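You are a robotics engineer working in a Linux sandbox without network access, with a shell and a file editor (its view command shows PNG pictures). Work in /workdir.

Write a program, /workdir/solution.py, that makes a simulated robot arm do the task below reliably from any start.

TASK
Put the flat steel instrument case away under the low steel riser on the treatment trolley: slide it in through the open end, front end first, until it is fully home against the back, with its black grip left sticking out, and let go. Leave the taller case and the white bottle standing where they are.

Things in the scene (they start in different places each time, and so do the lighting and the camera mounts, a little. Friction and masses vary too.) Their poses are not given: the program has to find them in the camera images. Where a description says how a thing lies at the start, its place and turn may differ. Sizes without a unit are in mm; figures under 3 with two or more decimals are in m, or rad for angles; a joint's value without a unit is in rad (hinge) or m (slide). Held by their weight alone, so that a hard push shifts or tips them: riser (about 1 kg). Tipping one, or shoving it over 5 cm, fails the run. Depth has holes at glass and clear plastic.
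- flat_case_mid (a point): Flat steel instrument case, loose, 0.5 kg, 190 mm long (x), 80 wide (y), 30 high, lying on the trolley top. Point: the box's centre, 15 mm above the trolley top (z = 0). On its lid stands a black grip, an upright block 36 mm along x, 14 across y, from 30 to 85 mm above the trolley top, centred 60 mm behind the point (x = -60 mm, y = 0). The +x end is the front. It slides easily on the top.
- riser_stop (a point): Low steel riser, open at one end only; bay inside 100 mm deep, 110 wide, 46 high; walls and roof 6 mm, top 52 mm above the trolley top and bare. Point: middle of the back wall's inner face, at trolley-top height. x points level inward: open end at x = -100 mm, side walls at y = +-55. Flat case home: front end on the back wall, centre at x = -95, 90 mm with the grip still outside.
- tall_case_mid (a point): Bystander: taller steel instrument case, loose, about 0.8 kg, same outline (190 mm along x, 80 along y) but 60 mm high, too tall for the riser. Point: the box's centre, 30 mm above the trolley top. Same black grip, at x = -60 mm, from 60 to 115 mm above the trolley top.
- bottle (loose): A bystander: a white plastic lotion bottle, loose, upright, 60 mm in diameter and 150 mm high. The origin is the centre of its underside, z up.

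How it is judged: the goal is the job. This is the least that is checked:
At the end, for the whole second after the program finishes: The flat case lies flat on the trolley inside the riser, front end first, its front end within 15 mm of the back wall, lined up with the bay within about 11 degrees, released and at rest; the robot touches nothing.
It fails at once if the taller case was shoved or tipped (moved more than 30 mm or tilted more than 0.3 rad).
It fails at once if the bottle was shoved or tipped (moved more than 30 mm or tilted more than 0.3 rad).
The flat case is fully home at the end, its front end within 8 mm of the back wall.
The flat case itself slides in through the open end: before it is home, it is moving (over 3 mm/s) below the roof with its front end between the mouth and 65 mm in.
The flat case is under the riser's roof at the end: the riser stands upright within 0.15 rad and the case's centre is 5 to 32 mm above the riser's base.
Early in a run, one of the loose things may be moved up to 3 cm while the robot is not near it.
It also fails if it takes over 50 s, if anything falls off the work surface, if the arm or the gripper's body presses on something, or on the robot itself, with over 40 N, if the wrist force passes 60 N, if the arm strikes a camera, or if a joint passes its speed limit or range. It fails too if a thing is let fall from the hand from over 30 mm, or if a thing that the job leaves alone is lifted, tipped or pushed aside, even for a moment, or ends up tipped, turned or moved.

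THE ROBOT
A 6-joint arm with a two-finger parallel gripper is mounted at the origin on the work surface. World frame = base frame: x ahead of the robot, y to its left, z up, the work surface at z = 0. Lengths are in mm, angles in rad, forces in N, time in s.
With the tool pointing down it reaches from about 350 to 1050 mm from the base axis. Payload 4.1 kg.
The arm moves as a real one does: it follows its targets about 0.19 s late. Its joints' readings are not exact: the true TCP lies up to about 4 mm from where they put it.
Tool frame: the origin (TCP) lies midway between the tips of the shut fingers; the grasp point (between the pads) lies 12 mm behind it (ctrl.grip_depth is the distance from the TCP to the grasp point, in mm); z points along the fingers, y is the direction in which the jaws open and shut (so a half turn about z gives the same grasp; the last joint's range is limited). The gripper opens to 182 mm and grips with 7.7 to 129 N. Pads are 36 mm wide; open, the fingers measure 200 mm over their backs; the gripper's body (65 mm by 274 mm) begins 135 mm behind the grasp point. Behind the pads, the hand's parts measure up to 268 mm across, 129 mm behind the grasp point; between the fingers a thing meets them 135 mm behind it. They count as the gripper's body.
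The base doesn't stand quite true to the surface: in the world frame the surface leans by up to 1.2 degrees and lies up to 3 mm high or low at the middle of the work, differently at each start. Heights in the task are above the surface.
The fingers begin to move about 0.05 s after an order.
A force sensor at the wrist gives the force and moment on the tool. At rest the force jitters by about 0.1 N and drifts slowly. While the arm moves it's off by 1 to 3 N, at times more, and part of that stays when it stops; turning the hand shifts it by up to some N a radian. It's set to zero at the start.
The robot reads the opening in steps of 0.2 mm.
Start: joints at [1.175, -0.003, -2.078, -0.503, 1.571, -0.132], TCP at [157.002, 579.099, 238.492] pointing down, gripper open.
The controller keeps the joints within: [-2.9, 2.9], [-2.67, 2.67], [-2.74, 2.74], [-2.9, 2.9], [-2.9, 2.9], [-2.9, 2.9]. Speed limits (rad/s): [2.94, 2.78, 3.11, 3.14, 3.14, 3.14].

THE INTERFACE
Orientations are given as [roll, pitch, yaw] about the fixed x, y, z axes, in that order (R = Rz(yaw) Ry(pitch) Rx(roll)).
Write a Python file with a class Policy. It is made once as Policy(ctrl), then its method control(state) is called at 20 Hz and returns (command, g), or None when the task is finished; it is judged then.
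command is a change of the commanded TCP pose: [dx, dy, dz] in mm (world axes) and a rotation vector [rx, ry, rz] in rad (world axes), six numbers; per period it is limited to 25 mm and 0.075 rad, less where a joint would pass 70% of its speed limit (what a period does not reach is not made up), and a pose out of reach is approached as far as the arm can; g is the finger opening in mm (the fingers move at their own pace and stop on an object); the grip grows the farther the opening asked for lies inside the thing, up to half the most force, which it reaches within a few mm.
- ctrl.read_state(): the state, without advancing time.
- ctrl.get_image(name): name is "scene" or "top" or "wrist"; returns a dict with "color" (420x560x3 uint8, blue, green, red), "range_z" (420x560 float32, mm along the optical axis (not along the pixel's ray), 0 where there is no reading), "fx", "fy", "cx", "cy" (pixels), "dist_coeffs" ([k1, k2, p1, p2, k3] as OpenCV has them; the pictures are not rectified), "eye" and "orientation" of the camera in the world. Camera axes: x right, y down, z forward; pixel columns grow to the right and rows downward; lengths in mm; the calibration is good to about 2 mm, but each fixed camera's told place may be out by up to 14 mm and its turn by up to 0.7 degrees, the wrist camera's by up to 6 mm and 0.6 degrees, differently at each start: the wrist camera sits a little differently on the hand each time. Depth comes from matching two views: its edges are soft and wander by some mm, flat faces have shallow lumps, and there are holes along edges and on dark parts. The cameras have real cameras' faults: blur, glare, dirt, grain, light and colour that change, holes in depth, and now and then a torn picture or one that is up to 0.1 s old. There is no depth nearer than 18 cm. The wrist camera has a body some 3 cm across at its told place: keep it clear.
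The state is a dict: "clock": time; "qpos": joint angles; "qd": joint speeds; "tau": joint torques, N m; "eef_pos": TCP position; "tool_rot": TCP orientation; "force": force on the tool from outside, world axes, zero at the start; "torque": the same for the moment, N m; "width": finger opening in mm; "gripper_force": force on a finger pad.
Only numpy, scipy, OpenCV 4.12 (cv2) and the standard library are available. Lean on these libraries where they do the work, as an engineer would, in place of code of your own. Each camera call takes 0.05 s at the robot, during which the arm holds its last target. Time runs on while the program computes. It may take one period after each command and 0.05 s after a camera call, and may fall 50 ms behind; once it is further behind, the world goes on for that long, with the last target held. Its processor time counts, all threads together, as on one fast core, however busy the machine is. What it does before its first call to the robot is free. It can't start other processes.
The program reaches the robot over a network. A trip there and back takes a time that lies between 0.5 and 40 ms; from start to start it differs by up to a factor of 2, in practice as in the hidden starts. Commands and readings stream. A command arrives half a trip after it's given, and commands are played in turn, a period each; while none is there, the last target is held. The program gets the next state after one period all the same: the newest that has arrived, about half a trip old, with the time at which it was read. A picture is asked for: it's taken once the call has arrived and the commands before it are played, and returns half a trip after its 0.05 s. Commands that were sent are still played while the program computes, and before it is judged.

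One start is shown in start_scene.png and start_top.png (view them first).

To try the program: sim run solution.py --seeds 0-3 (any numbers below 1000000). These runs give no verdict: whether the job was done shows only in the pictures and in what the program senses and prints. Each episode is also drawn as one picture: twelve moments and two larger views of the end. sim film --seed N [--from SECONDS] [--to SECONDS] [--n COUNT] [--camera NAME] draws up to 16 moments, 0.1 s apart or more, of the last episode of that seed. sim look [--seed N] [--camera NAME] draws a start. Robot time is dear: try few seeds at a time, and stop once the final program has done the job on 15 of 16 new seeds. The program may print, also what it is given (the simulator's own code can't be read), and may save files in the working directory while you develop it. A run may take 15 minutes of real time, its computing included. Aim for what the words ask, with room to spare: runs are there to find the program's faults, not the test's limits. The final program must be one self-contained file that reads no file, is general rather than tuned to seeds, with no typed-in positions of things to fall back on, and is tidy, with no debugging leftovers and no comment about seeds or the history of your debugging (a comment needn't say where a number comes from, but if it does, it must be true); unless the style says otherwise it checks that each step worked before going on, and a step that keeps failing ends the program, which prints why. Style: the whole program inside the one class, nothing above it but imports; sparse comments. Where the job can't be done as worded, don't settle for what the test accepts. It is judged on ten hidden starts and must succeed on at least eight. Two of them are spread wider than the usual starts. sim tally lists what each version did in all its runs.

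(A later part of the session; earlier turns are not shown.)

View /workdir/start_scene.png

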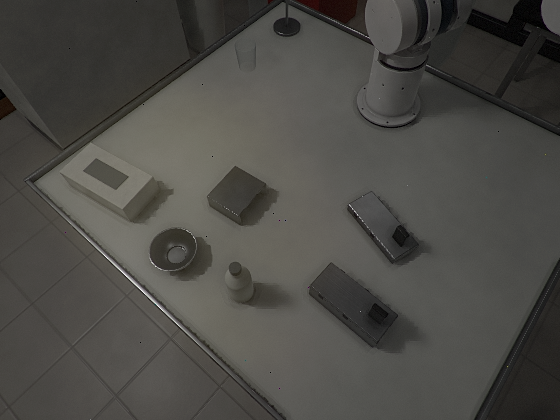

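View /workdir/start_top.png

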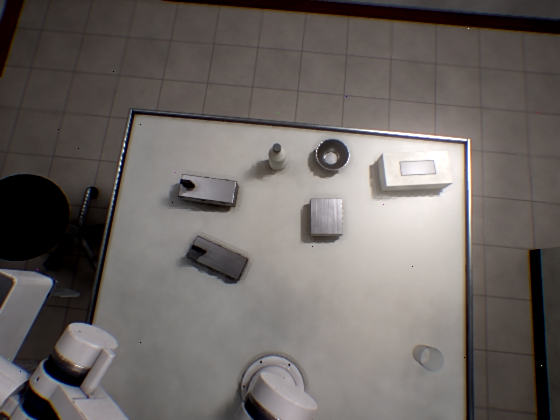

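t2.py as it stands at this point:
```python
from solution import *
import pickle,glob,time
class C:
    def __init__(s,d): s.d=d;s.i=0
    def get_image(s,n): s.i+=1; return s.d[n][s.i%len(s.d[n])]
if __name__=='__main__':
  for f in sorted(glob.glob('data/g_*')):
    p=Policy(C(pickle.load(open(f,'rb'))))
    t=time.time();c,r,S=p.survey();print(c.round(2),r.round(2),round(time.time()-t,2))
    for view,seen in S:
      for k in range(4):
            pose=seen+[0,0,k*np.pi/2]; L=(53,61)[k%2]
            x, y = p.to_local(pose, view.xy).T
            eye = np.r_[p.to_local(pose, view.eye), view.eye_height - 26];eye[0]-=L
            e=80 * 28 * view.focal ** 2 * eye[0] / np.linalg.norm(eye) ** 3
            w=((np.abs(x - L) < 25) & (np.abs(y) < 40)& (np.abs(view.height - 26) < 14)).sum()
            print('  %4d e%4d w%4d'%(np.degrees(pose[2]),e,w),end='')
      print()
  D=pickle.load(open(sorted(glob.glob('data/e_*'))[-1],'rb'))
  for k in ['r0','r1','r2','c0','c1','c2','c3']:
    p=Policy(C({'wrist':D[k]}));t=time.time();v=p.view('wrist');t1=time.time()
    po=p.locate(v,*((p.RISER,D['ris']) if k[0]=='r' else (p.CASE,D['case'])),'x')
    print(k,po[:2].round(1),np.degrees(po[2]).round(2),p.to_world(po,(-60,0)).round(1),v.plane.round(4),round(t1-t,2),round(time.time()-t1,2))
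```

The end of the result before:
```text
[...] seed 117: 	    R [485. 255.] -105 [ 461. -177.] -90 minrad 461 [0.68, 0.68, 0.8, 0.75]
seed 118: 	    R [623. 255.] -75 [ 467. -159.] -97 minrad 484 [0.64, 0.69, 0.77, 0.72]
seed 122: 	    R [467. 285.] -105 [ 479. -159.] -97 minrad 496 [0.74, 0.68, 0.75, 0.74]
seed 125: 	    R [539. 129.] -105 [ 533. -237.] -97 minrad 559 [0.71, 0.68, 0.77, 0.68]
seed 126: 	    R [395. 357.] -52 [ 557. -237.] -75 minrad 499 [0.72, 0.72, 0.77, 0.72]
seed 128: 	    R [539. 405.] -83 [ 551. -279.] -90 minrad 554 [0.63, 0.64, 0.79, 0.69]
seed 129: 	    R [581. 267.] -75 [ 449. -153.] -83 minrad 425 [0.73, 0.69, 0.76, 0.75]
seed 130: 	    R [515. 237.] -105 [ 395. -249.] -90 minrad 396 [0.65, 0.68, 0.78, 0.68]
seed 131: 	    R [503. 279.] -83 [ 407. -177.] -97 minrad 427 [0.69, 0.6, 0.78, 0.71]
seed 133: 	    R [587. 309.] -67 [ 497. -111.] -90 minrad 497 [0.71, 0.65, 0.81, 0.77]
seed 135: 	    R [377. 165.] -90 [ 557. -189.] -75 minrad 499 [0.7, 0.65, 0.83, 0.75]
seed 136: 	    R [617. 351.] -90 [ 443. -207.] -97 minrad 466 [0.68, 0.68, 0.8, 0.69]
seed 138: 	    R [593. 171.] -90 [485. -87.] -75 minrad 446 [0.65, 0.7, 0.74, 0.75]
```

```bash
cd /workdir; cat solution.py hook.py > dev.py; sim run dev.py --seeds 103,130,138; python3 plot.py 3
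```

View /workdir/pics/p.png

```text
seed 103: ran (32.15 s, 1.01 s of it while the program computed)
  peaks (forces smoothed over 0.04 s; joint_speed as a share of its limit): {'wrist_N': 10.31, 'joint_speed': 0.32}
  printed:
    survey [419.   183.     4.58] [ 407.   -315.      4.84]
     10.0 riser [ 423.  -316.5] 277.9 n 11324
     12.4 flat case [422.1 154.5] 263.9 n 11967
     13.8 flat case [422.2 156.6] 263.5 n 12084
     16.1 held case [425.3 156.6] 263.6 n 9399
     entry [-74.49   0.    -0.09] room [267.] flip 3.1 inhand [60.6  2.5] 45.2
     26.4 slid [47.88  0.06  0.  ] qmax [1.17 0.49 2.72 1.22 1.57 2.52]
     down at -0.2 [ 4.796e+01 -2.000e-02 -0.000e+00]
     30.5 riser [ 422.4 -317.3] 277.6 n 11163
     30.5 flat case [ 416.8 -270.3] -82.0 n 13416
    Gap to the back wall -0.6 mm, off centre 1.3 mm, skew 0.4 deg; riser shifted 1.0 mm
    The case is home.
seed 130: ran (31.57 s, 0.91 s of it while the program computed)
  peaks (forces smoothed over 0.04 s; joint_speed as a share of its limit): {'wrist_N': 14.8, 'joint_speed': 0.34}
  printed:
    survey [527.   243.     4.45] [ 395.   -249.      4.71]
     9.7 riser [ 398.2 -257.9] 268.2 n 11283
     12.1 flat case [549.4 225. ] 252.6 n 12241
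     13.4 flat case [549.9 225.9] 251.7 n 12202
     15.7 held case [556.2 224.5] 253.3 n 9291
     entry [-71.   0.   0.] room [] flip 3.1 inhand [60.5  5.3] 45.3
     25.8 slid [47.37 -0.07  0.  ] qmax [1.17 0.52 2.73 1.16 1.58 2.31]
     down at -0.1 [47.15  1.15  0.  ]
     29.9 riser [ 397.8 -260. ] 268.3 n 11189
     29.9 flat case [ 400.4 -211.5] -90.7 n 13328
    Gap to the back wall 0.6 mm, off centre 2.9 mm, skew 1.0 deg; riser shifted 2.1 mm
    The case is home.
seed 138: ran (29.39 s, 0.81 s of it while the program computed)
  peaks (forces smoothed over 0.04 s; joint_speed as a share of its limit): {'wrist_N': 12.56, 'joint_speed': 0.29}
  printed:
    survey [593.   171.     4.71] [485.   -87.     4.84]
     9.1 riser [484.5 -85.5] 279.3 n 11466
     10.8 flat case [585.4 147.9] 267.3 n 12154
     12.1 flat case [586.3 148.1] 267.5 n 7126
     14.6 held case [577.7 148.8] 267.3 n 8305
     entry [-71.   0.   0.] room [35.] flip 3.1 inhand [60.8 -8.4] 45.5
     23.5 slid [45.65  0.5   0.  ] qmax [1.17 0.41 2.55 1.12 1.57 2.03]
     down at 0.4 [46.11  2.28 -0.  ]
     27.7 riser [484.3 -86.9] 279.4 n 11302
     27.7 flat case [477.3 -39.8] -80.7 n 13471
    Gap to the back wall -0.4 mm, off centre 0.5 mm, skew -0.1 deg; riser shifted 1.4 mm
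    The case is home.
seed 103 drawn, picture: /workdir/pics/film_50_103.png
seed 130 drawn, picture: /workdir/pics/film_50_130.png
seed 138 drawn, picture: /workdir/pics/film_50_138.png
3 run
```

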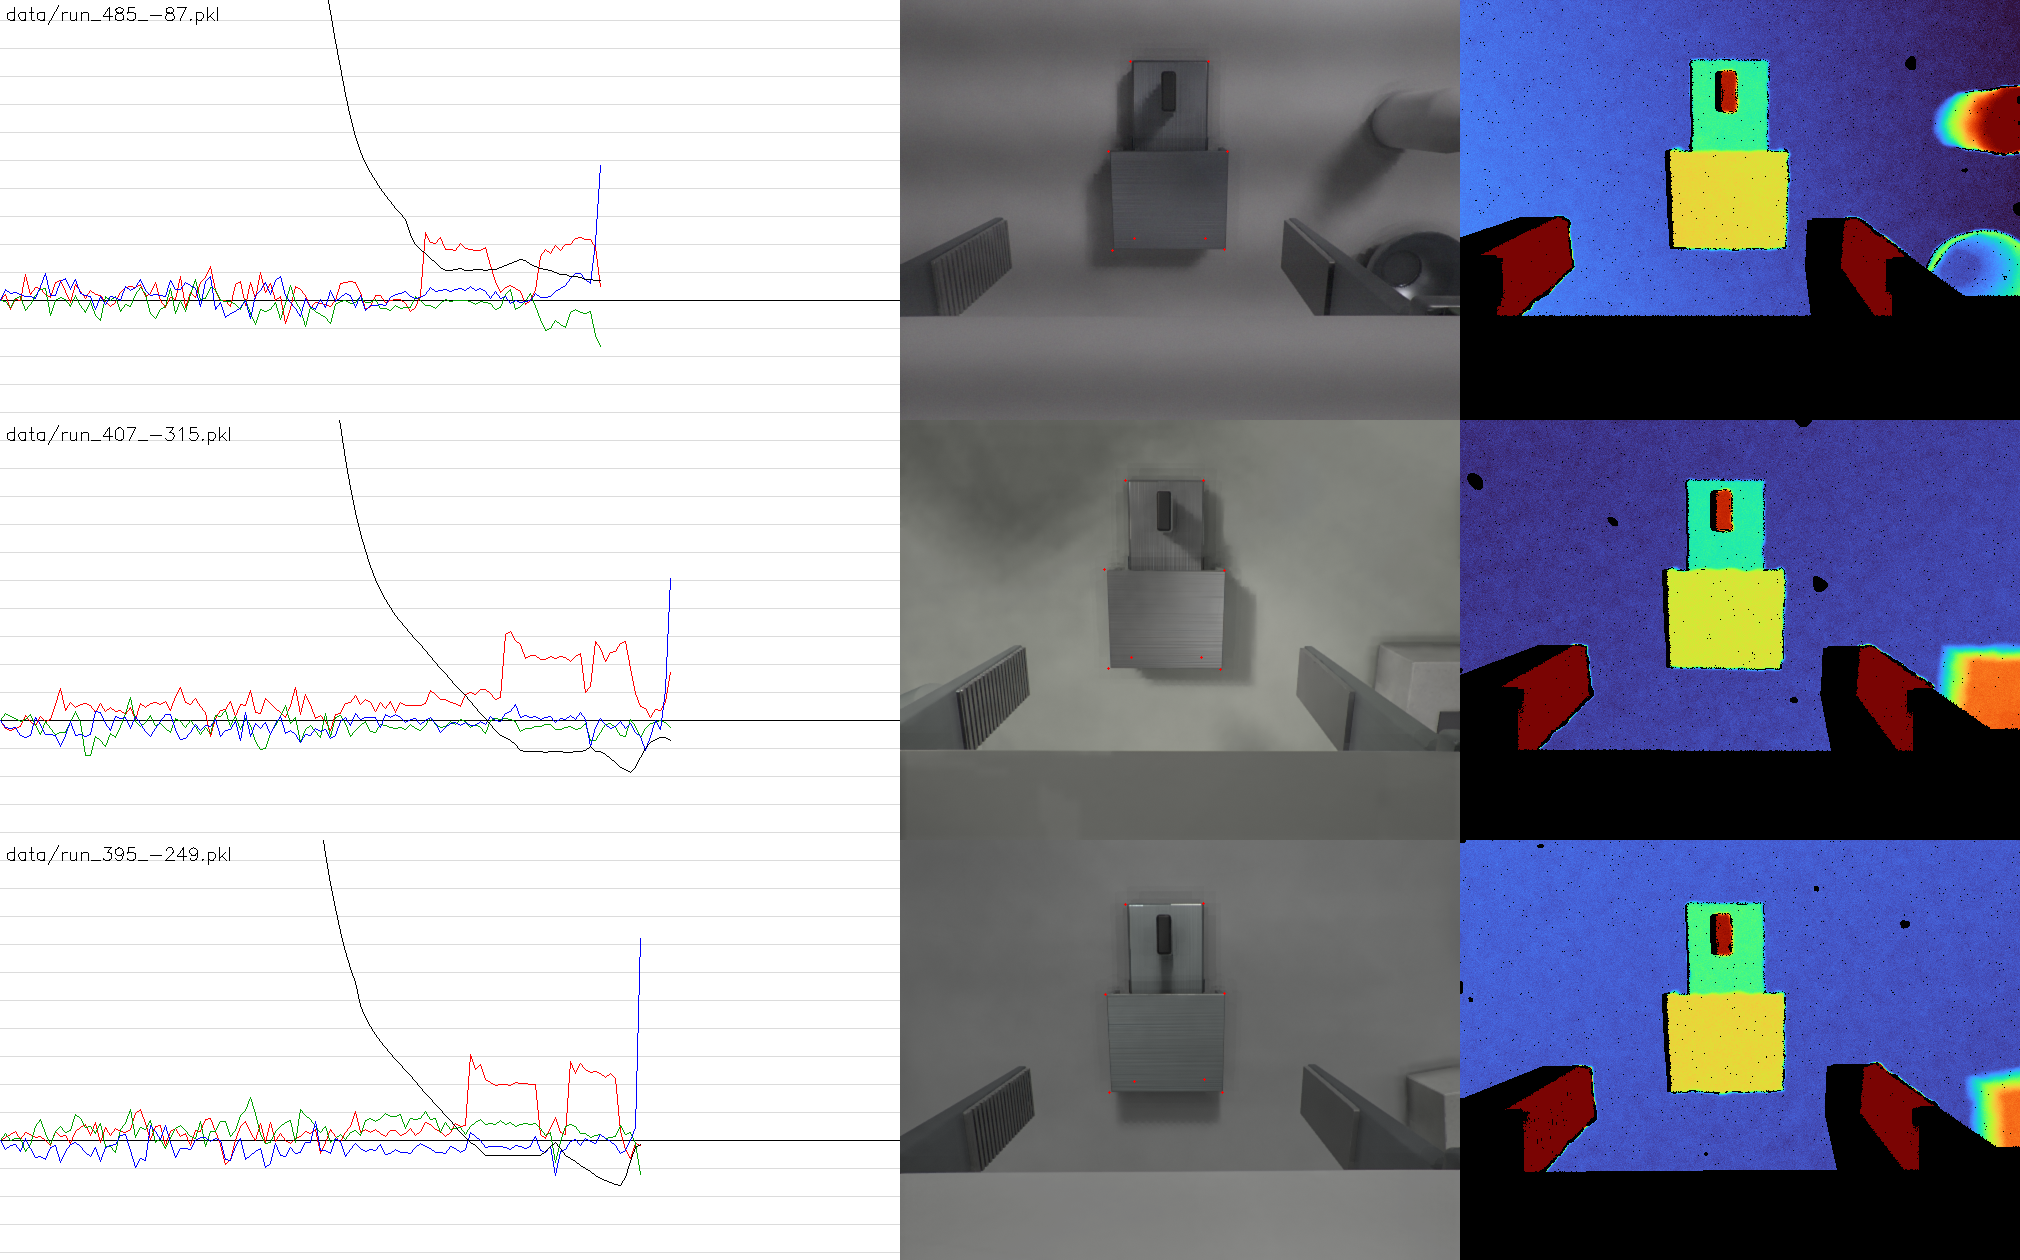

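```bash
cd /workdir; awk 'length>105' solution.py; sim run solution.py --seeds 7000-7007 | grep -v drawn;  sim run solution.py --seeds 7008-7015 | grep -v drawn; sim tally solution.py
python3 - <<'E'
import cv2,glob,numpy as np
T=[]
for s in range(7000,7016):
    I=cv2.imread(glob.glob(f'pics/film_*_{s}.png')[0])
    T.append(np.hstack([I[0:225,600:900],I[450:675,900:1200],cv2.resize(I[675:,:600],(300,225))]))
cv2.imwrite('pics/f.png',np.vstack([np.hstack(T[i:i+2]) for i in range(0,16,2)]))
E
```

View /workdir/pics/f.png

```text
seed 7000: ran (32.11 s, 0.91 s of it while the program computed)
  peaks (forces smoothed over 0.04 s; joint_speed as a share of its limit): {'wrist_N': 17.16, 'joint_speed': 0.26}
  printed:
    Gap to the back wall -0.2 mm, off centre 3.5 mm, skew 0.5 deg; riser shifted 1.1 mm
    The case is home.
seed 7001: ran (32.24 s, 0.83 s of it while the program computed)
  peaks (forces smoothed over 0.04 s; joint_speed as a share of its limit): {'wrist_N': 10.27, 'joint_speed': 0.22}
  printed:
    Gap to the back wall -1.2 mm, off centre 2.0 mm, skew 0.4 deg; riser shifted 1.1 mm
    The case is home.
seed 7002: ran (31.04 s, 0.81 s of it while the program computed)
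  peaks (forces smoothed over 0.04 s; joint_speed as a share of its limit): {'wrist_N': 8.1, 'joint_speed': 0.25}
  printed:
    Gap to the back wall 0.9 mm, off centre -0.6 mm, skew 0.0 deg; riser shifted 1.7 mm
    The case is home.
seed 7003: ran (31.4 s, 0.95 s of it while the program computed)
  peaks (forces smoothed over 0.04 s; joint_speed as a share of its limit): {'wrist_N': 10.49, 'joint_speed': 0.25}
  printed:
    Gap to the back wall 0.2 mm, off centre -1.5 mm, skew -0.6 deg; riser shifted 0.9 mm
    The case is home.
seed 7004: ran (30.7 s, 1.15 s of it while the program computed)
  peaks (forces smoothed over 0.04 s; joint_speed as a share of its limit): {'wrist_N': 8.68, 'joint_speed': 0.21}
  printed:
    Gap to the back wall -1.1 mm, off centre -2.4 mm, skew -0.4 deg; riser shifted 1.2 mm
    The case is home.
seed 7005: ran (29.81 s, 1.04 s of it while the program computed)
  peaks (forces smoothed over 0.04 s; joint_speed as a share of its limit): {'wrist_N': 9.18, 'joint_speed': 0.33}
  printed:
    Gap to the back wall -0.2 mm, off centre 0.5 mm, skew 0.1 deg; riser shifted 0.7 mm
    The case is home.
seed 7006: ran (32.82 s, 1.15 s of it while the program computed)
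  peaks (forces smoothed over 0.04 s; joint_speed as a share of its limit): {'wrist_N': 7.86, 'joint_speed': 0.33}
  printed:
    Gap to the back wall 0.3 mm, off centre -0.8 mm, skew 0.1 deg; riser shifted 0.9 mm
    The case is home.
seed 7007: ran (30.99 s, 0.81 s of it while the program computed)
  peaks (forces smoothed over 0.04 s; joint_speed as a share of its limit): {'wrist_N': 10.56, 'joint_speed': 0.24}
  printed:
    Gap to the back wall -0.0 mm, off centre 2.7 mm, skew 0.9 deg; riser shifted 0.9 mm
    The case is home.
8 run
seed 7008: ran (30.99 s, 0.74 s of it while the program computed)
  peaks (forces smoothed over 0.04 s; joint_speed as a share of its limit): {'wrist_N': 11.34, 'joint_speed': 0.28}
  printed:
    Gap to the back wall -0.6 mm, off centre 0.7 mm, skew -0.3 deg; riser shifted 0.6 mm
    The case is home.
seed 7009: ran (30.95 s, 0.84 s of it while the program computed)
  peaks (forces smoothed over 0.04 s; joint_speed as a share of its limit): {'wrist_N': 12.9, 'joint_speed': 0.28}
  printed:
    Gap to the back wall 0.2 mm, off centre 3.8 mm, skew 0.9 deg; riser shifted 1.2 mm
    The case is home.
seed 7010: ran (33.82 s, 1.24 s of it while the program computed)
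  peaks (forces smoothed over 0.04 s; joint_speed as a share of its limit): {'wrist_N': 10.5, 'joint_speed': 0.37}
  printed:
    Gap to the back wall 0.2 mm, off centre -0.1 mm, skew 0.7 deg; riser shifted 1.7 mm
    The case is home.
seed 7011: ran (31.7 s, 1.16 s of it while the program computed)
  peaks (forces smoothed over 0.04 s; joint_speed as a share of its limit): {'wrist_N': 11.07, 'joint_speed': 0.23}
  printed:
    Gap to the back wall 1.0 mm, off centre -0.3 mm, skew -0.1 deg; riser shifted 1.2 mm
    The case is home.
seed 7012: ran (32.41 s, 1.09 s of it while the program computed)
  peaks (forces smoothed over 0.04 s; joint_speed as a share of its limit): {'wrist_N': 8.62, 'joint_speed': 0.24}
  printed:
    Gap to the back wall 1.6 mm, off centre 1.0 mm, skew 0.3 deg; riser shifted 1.2 mm
    The case is home.
seed 7013: ran (33.4 s, 1.02 s of it while the program computed)
  peaks (forces smoothed over 0.04 s; joint_speed as a share of its limit): {'wrist_N': 13.98, 'joint_speed': 0.28}
  printed:
    Gap to the back wall 0.1 mm, off centre 5.3 mm, skew 0.8 deg; riser shifted 1.0 mm
    The case is home.
seed 7014: ran (32.7 s, 0.75 s of it while the program computed)
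  peaks (forces smoothed over 0.04 s; joint_speed as a share of its limit): {'wrist_N': 9.29, 'joint_speed': 0.29}
  printed:
    Gap to the back wall -0.5 mm, off centre 1.1 mm, skew 0.1 deg; riser shifted 1.1 mm
    The case is home.
seed 7015: ran (30.02 s, 1.3 s of it while the program computed)
  peaks (forces smoothed over 0.04 s; joint_speed as a share of its limit): {'wrist_N': 9.49, 'joint_speed': 0.3}
  printed:
    Gap to the back wall 0.6 mm, off centre -2.1 mm, skew -0.2 deg; riser shifted 0.5 mm
    The case is home.
8 run
versions 1-1: 6 runs
version 2, ex.py: 1 runs, on seeds 0; peak wrist force 12 N, highest fall 0 mm, largest shift of a thing to be left alone 0 mm
version 3, dev.py: 3 runs, on seeds 107,109,137; peak wrist force 29 N, highest fall 0 mm, largest shift of a thing to be left alone 0 mm
version 4, dev.py: 1 runs, on seeds 109; peak wrist force 27 N, highest fall 0 mm, largest shift of a thing to be left alone 0 mm
version 5, dev.py: 3 runs, on seeds 102,107,137; peak wrist force 10 N, highest fall 0 mm, largest shift of a thing to be left alone 0 mm
version 6, f1.py: 1 runs, on seeds 110; peak wrist force 9 N, highest fall 0 mm, largest shift of a thing to be left alone 0 mm
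version 7, f2.py: 1 runs, on seeds 116; peak wrist force 13 N, highest fall 0 mm, largest shift of a thing to be left alone 0 mm
version 8, f1.py: 1 runs, on seeds 110; peak wrist force 13 N, highest fall 0 mm, largest shift of a thing to be left alone 0 mm
version 9, f2.py: 1 runs, on seeds 116; peak wrist force 14 N, highest fall 0 mm, largest shift of a thing to be left alone 0 mm
version 10, solution.py: 8 runs, on seeds 5000-5007; peak wrist force 16 N, highest fall 0 mm, largest shift of a thing to be left alone 2 mm
version 11, sv.py: 21 runs, on seeds 103,105,108,111-115,117-118,122,125-126,128-131,133,135-136,138; peak wrist force 0 N, highest fall 0 mm, largest shift of a thing to be left alone 0 mm
version 12, dev.py: 3 runs, on seeds 103,130,138; peak wrist force 15 N, highest fall 0 mm, largest shift of a thing to be left alone 0 mm
version 13, solution.py as it stands: 16 runs, on seeds 7000-7015; peak wrist force 17 N, highest fall 0 mm, largest shift of a thing to be left alone 0 mm
```

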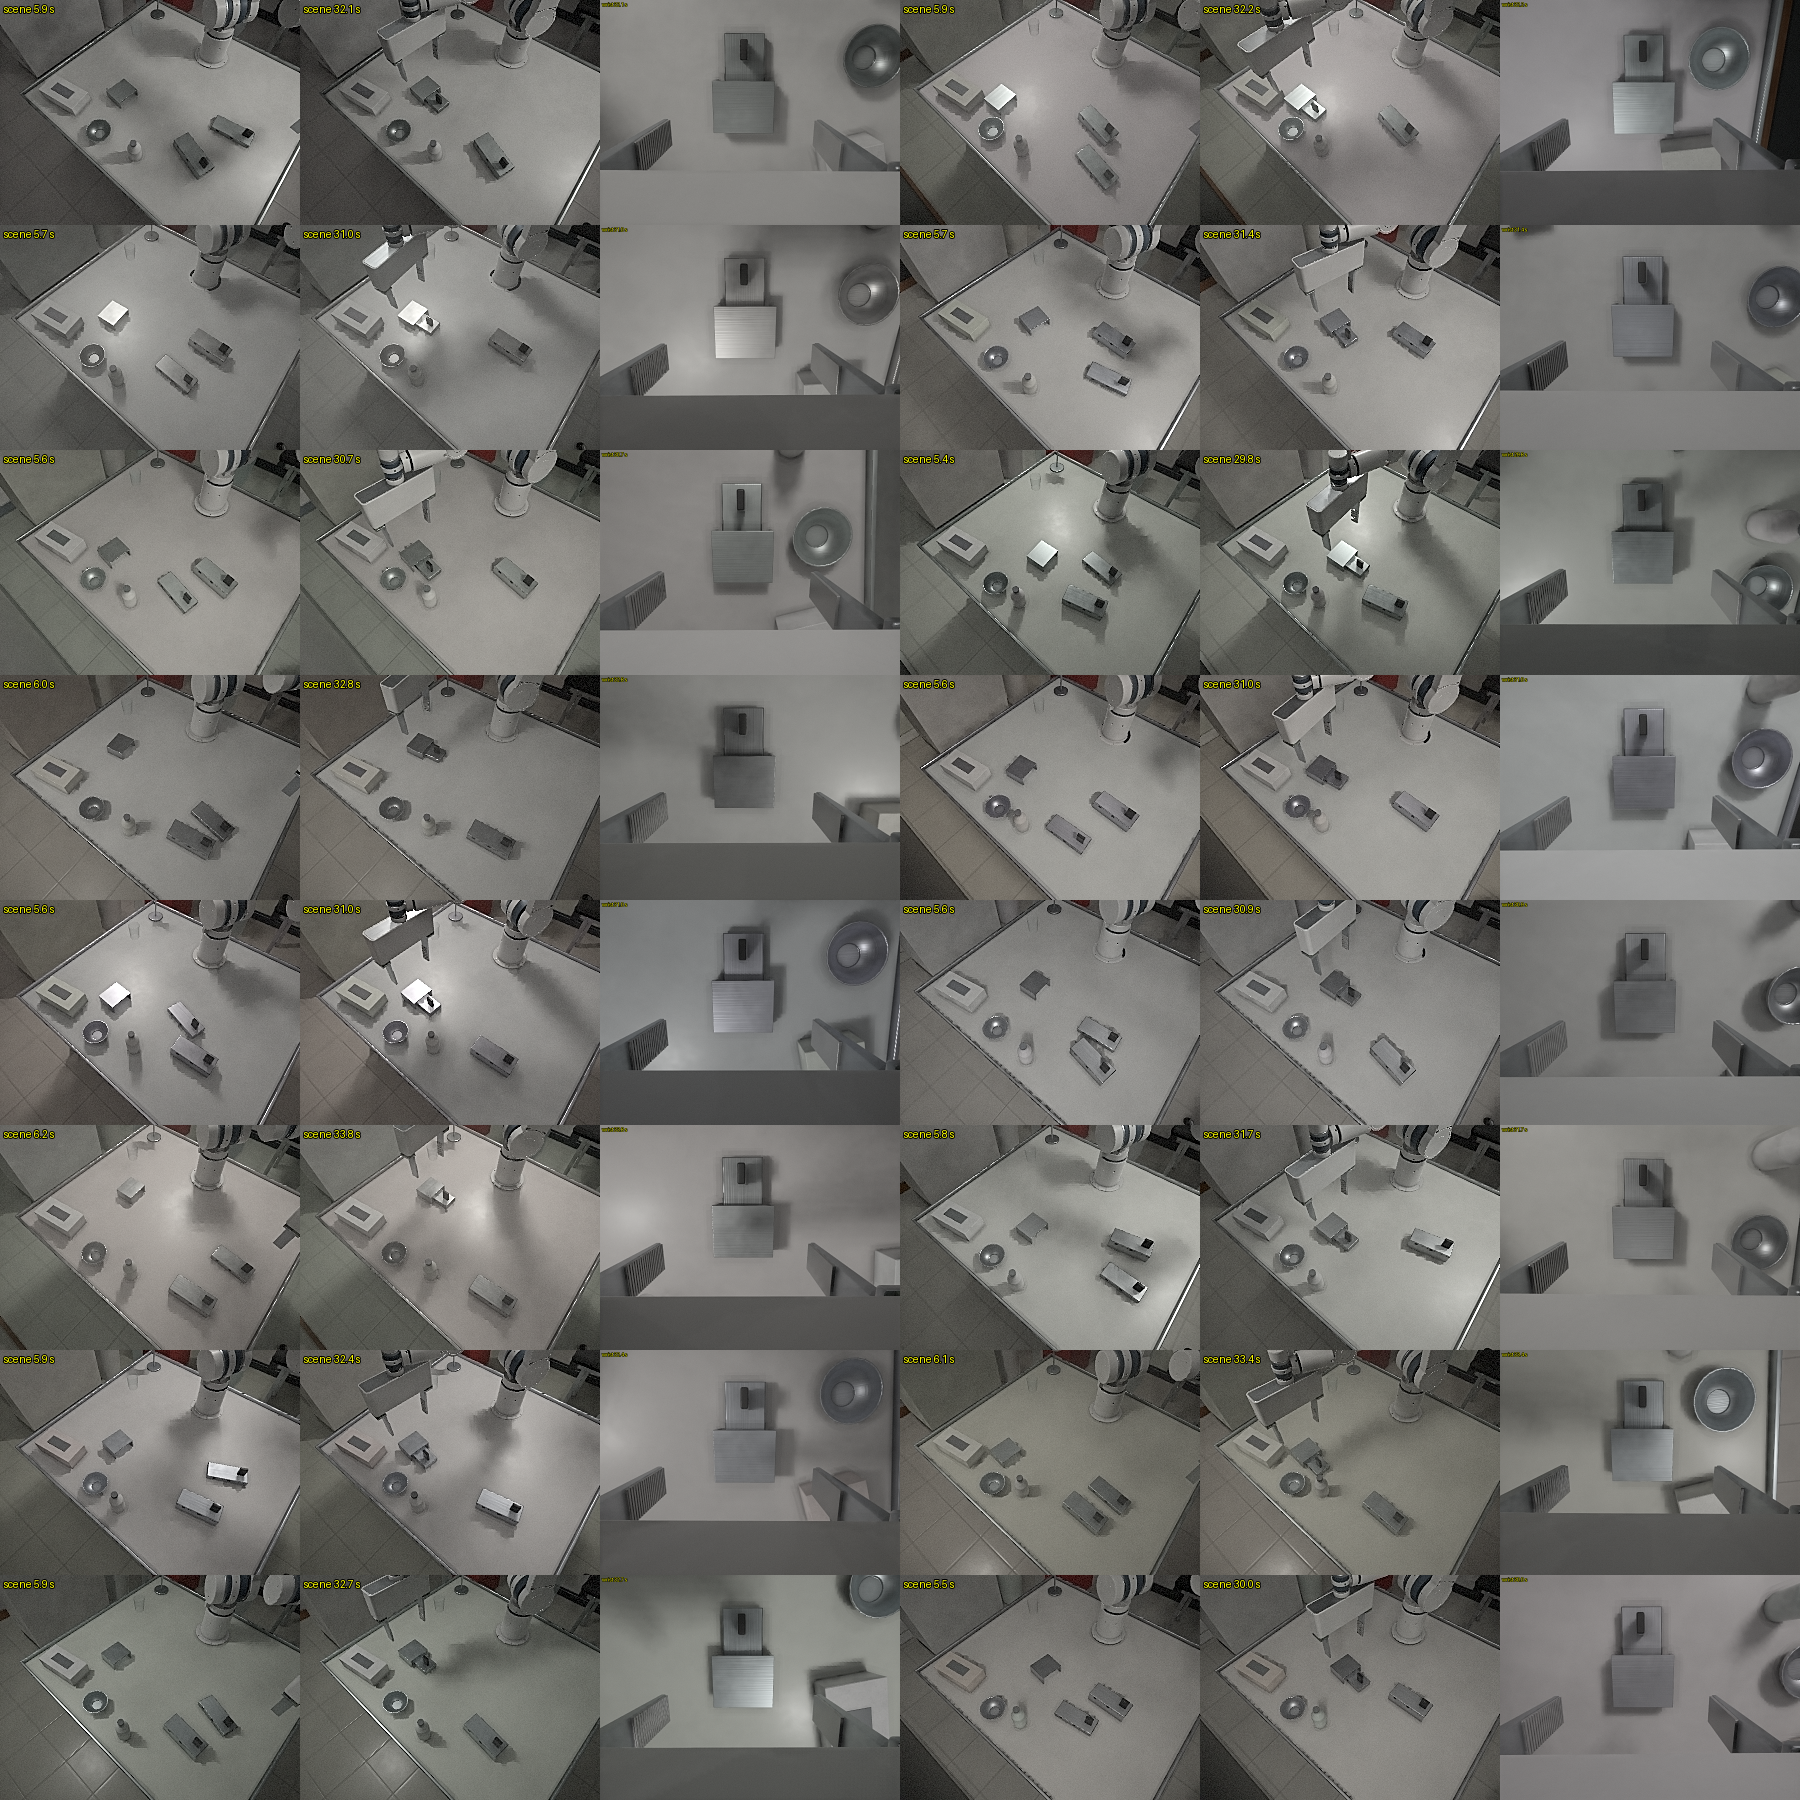

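```bash
cd /workdir; python3 - <<'E'
import cv2,glob,numpy as np
T=[]
for s in range(5000,5008):
    I=cv2.imread(glob.glob(f'pics/film_*_{s}.png')[0])
    a,b=I[0:225,600:900],I[450:675,900:1200]
    d=cv2.absdiff(cv2.GaussianBlur(a,(3,3),0),cv2.GaussianBlur(b,(3,3),0))
    T.append(np.hstack([cv2.resize(x,(480,360),interpolation=cv2.INTER_CUBIC) for x in (a,cv2.convertScaleAbs(d,alpha=6))]))
cv2.imwrite('pics/f.png',np.vstack([np.hstack(T[i:i+2]) for i in range(0,8,2)]))
E
```

View /workdir/pics/f.png

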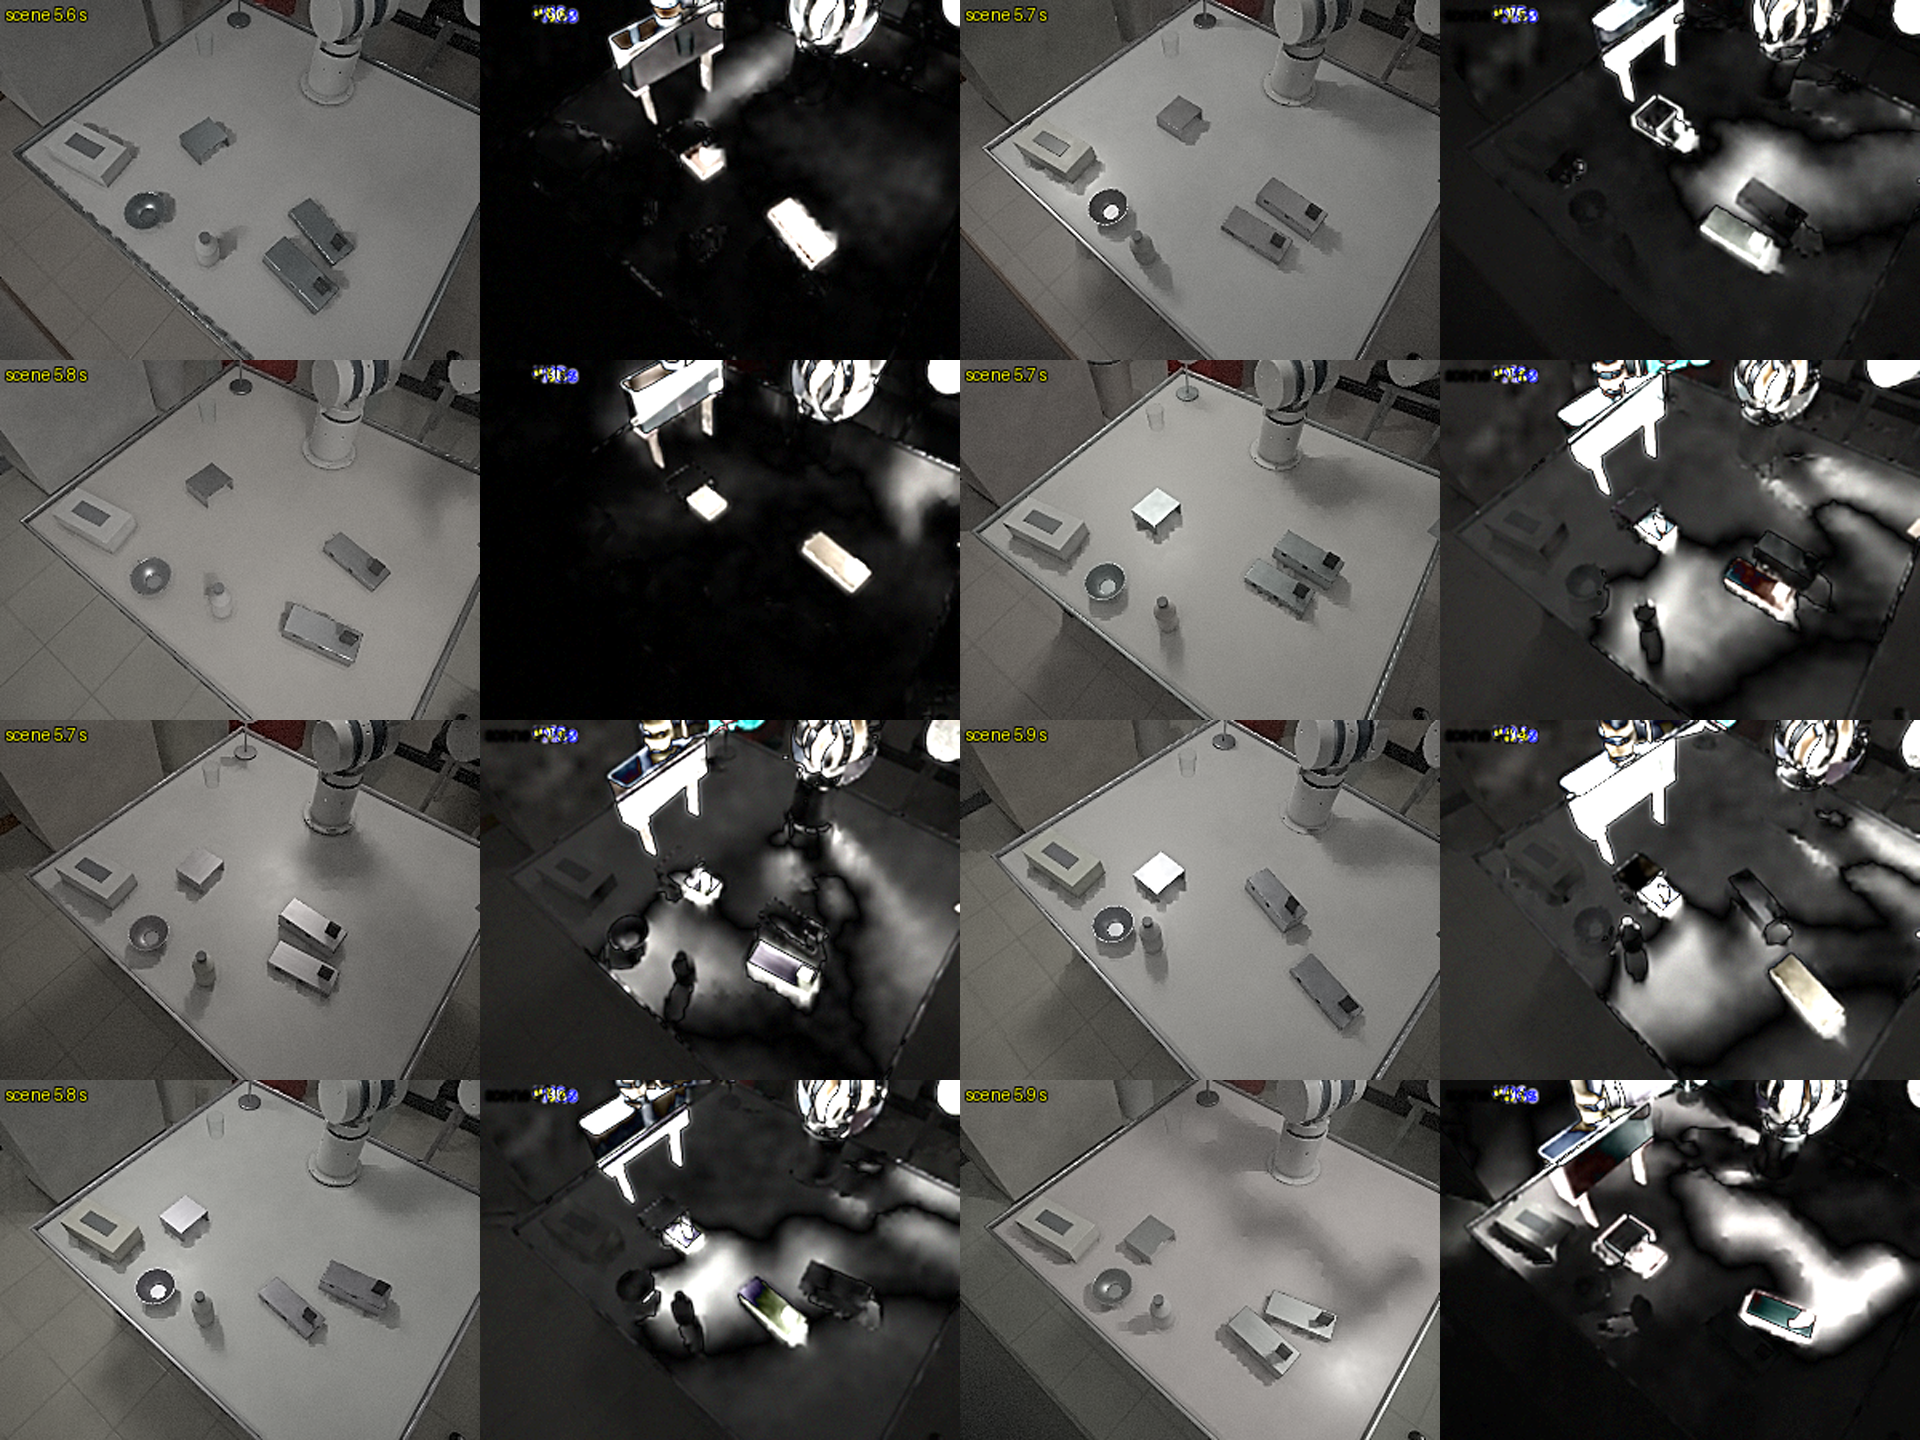

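```bash
cd /workdir; sim film --seed 5004 --from 13.5 --to 17.25 --n 16 --camera wrist
cat > ev.py <<'E'
import cv2,numpy as np,subprocess,sys
T=[]
for s in (5001,5007):
    o=subprocess.run(f'sim film --seed {s} --from 5.5 --to 9.25 --n 16 --camera scene'.split(),capture_output=True,text=True).stdout.split()[-1]
    I=cv2.imread(o);t=[I[r*225:r*225+225,c*300:c*300+300] for r in range(4) for c in range(4)]
    t=[np.vstack([x[:14,:110],x[40:130,80:190]]) for x in t]
    T+= [np.hstack(t[:8]),np.hstack(t[8:])]
cv2.imwrite('pics/f.png',cv2.resize(np.vstack(T),None,fx=2,fy=2))
E
python3 ev.py
cat > fb.py <<'E'
from t2 import *
for f in sorted(glob.glob('data/run_*')):
    D=pickle.load(open(f,'rb'));sl=[e for e in D['ev'] if e[0]=='slide']
    if not sl: continue
    o=[]
    for n,t,im in D['shots'][2:6]:
        st=[l[1] for l in D['log'] if l[1]['clock']==t][0]
        p=Policy(C({'wrist':[im]}));v=p.view('wrist');p.state=st;p.flip=sl[0][4]
        P=np.c_[v.xy,v.height+v.xy@v.plane[:2]+v.plane[2]]
        L=Rotation.from_euler('xyz',st['tool_rot']).inv().apply(P-st['eef_pos'])
        k=v.solid&(abs(L[:,0])<12)&(L[:,2]<-8)&(L[:,2]>-45)&(abs(abs(L[:,1])-st['width']/2)<14)
        y=L[k,1];a,b=y[y>0],y[y<0]
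        o.append('w%d n%d/%d mid %.1f span %.1f'%(st['width'],len(a),len(b),(np.median(a)+np.median(b))/2,np.median(a)-np.median(b)))
    print('inhand %.1f flip %.0f'%(sl[0][2][1],sl[0][4]),' | '.join(o[1:]))
E
python3 fb.py 2>&1 | grep -v -i -e warn -e 'ret' ; ls -t pics | head -4
```

View /workdir/pics/f.png

```text
picture: /workdir/pics/part_3_5004.png
inhand 5.3 flip 3 w182 n822/1019 mid 5.9 span 181.3 | w182 n833/920 mid 5.4 span 181.4 | w69 n0/358 mid nan span nan
inhand 2.5 flip 3 w182 n796/1014 mid 3.1 span 181.3 | w182 n776/1063 mid 2.4 span 181.1 | w69 n0/381 mid nan span nan
inhand -1.2 flip 0 w182 n859/1082 mid 1.2 span 182.0 | w182 n823/1087 mid 1.5 span 182.3 | w69 n0/412 mid nan span nan
inhand -8.4 flip 3 w182 n687/1066 mid -7.4 span 181.6 | w182 n696/1021 mid -7.5 span 181.9 | w69 n0/448 mid nan span nan
inhand -0.1 flip 3 w182 n757/991 mid 0.4 span 181.4 | w182 n716/1025 mid 0.3 span 181.7 | w69 n0/447 mid nan span nan
inhand -3.8 flip 3 w182 n666/812 mid -2.9 span 181.1 | w182 n607/828 mid -3.0 span 181.5 | w69 n0/409 mid nan span nan
inhand 0.4 flip 0 w182 n775/1072 mid -0.3 span 181.5 | w182 n752/1034 mid 0.2 span 181.5 | w69 n0/449 mid nan span nan
inhand 1.9 flip 3 w182 n716/886 mid 2.4 span 182.7 | w182 n672/844 mid 1.9 span 182.7 | w69 n0/312 mid nan span nan
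f.png
part_5_5007.png
part_4_5001.png
part_3_5004.png
```

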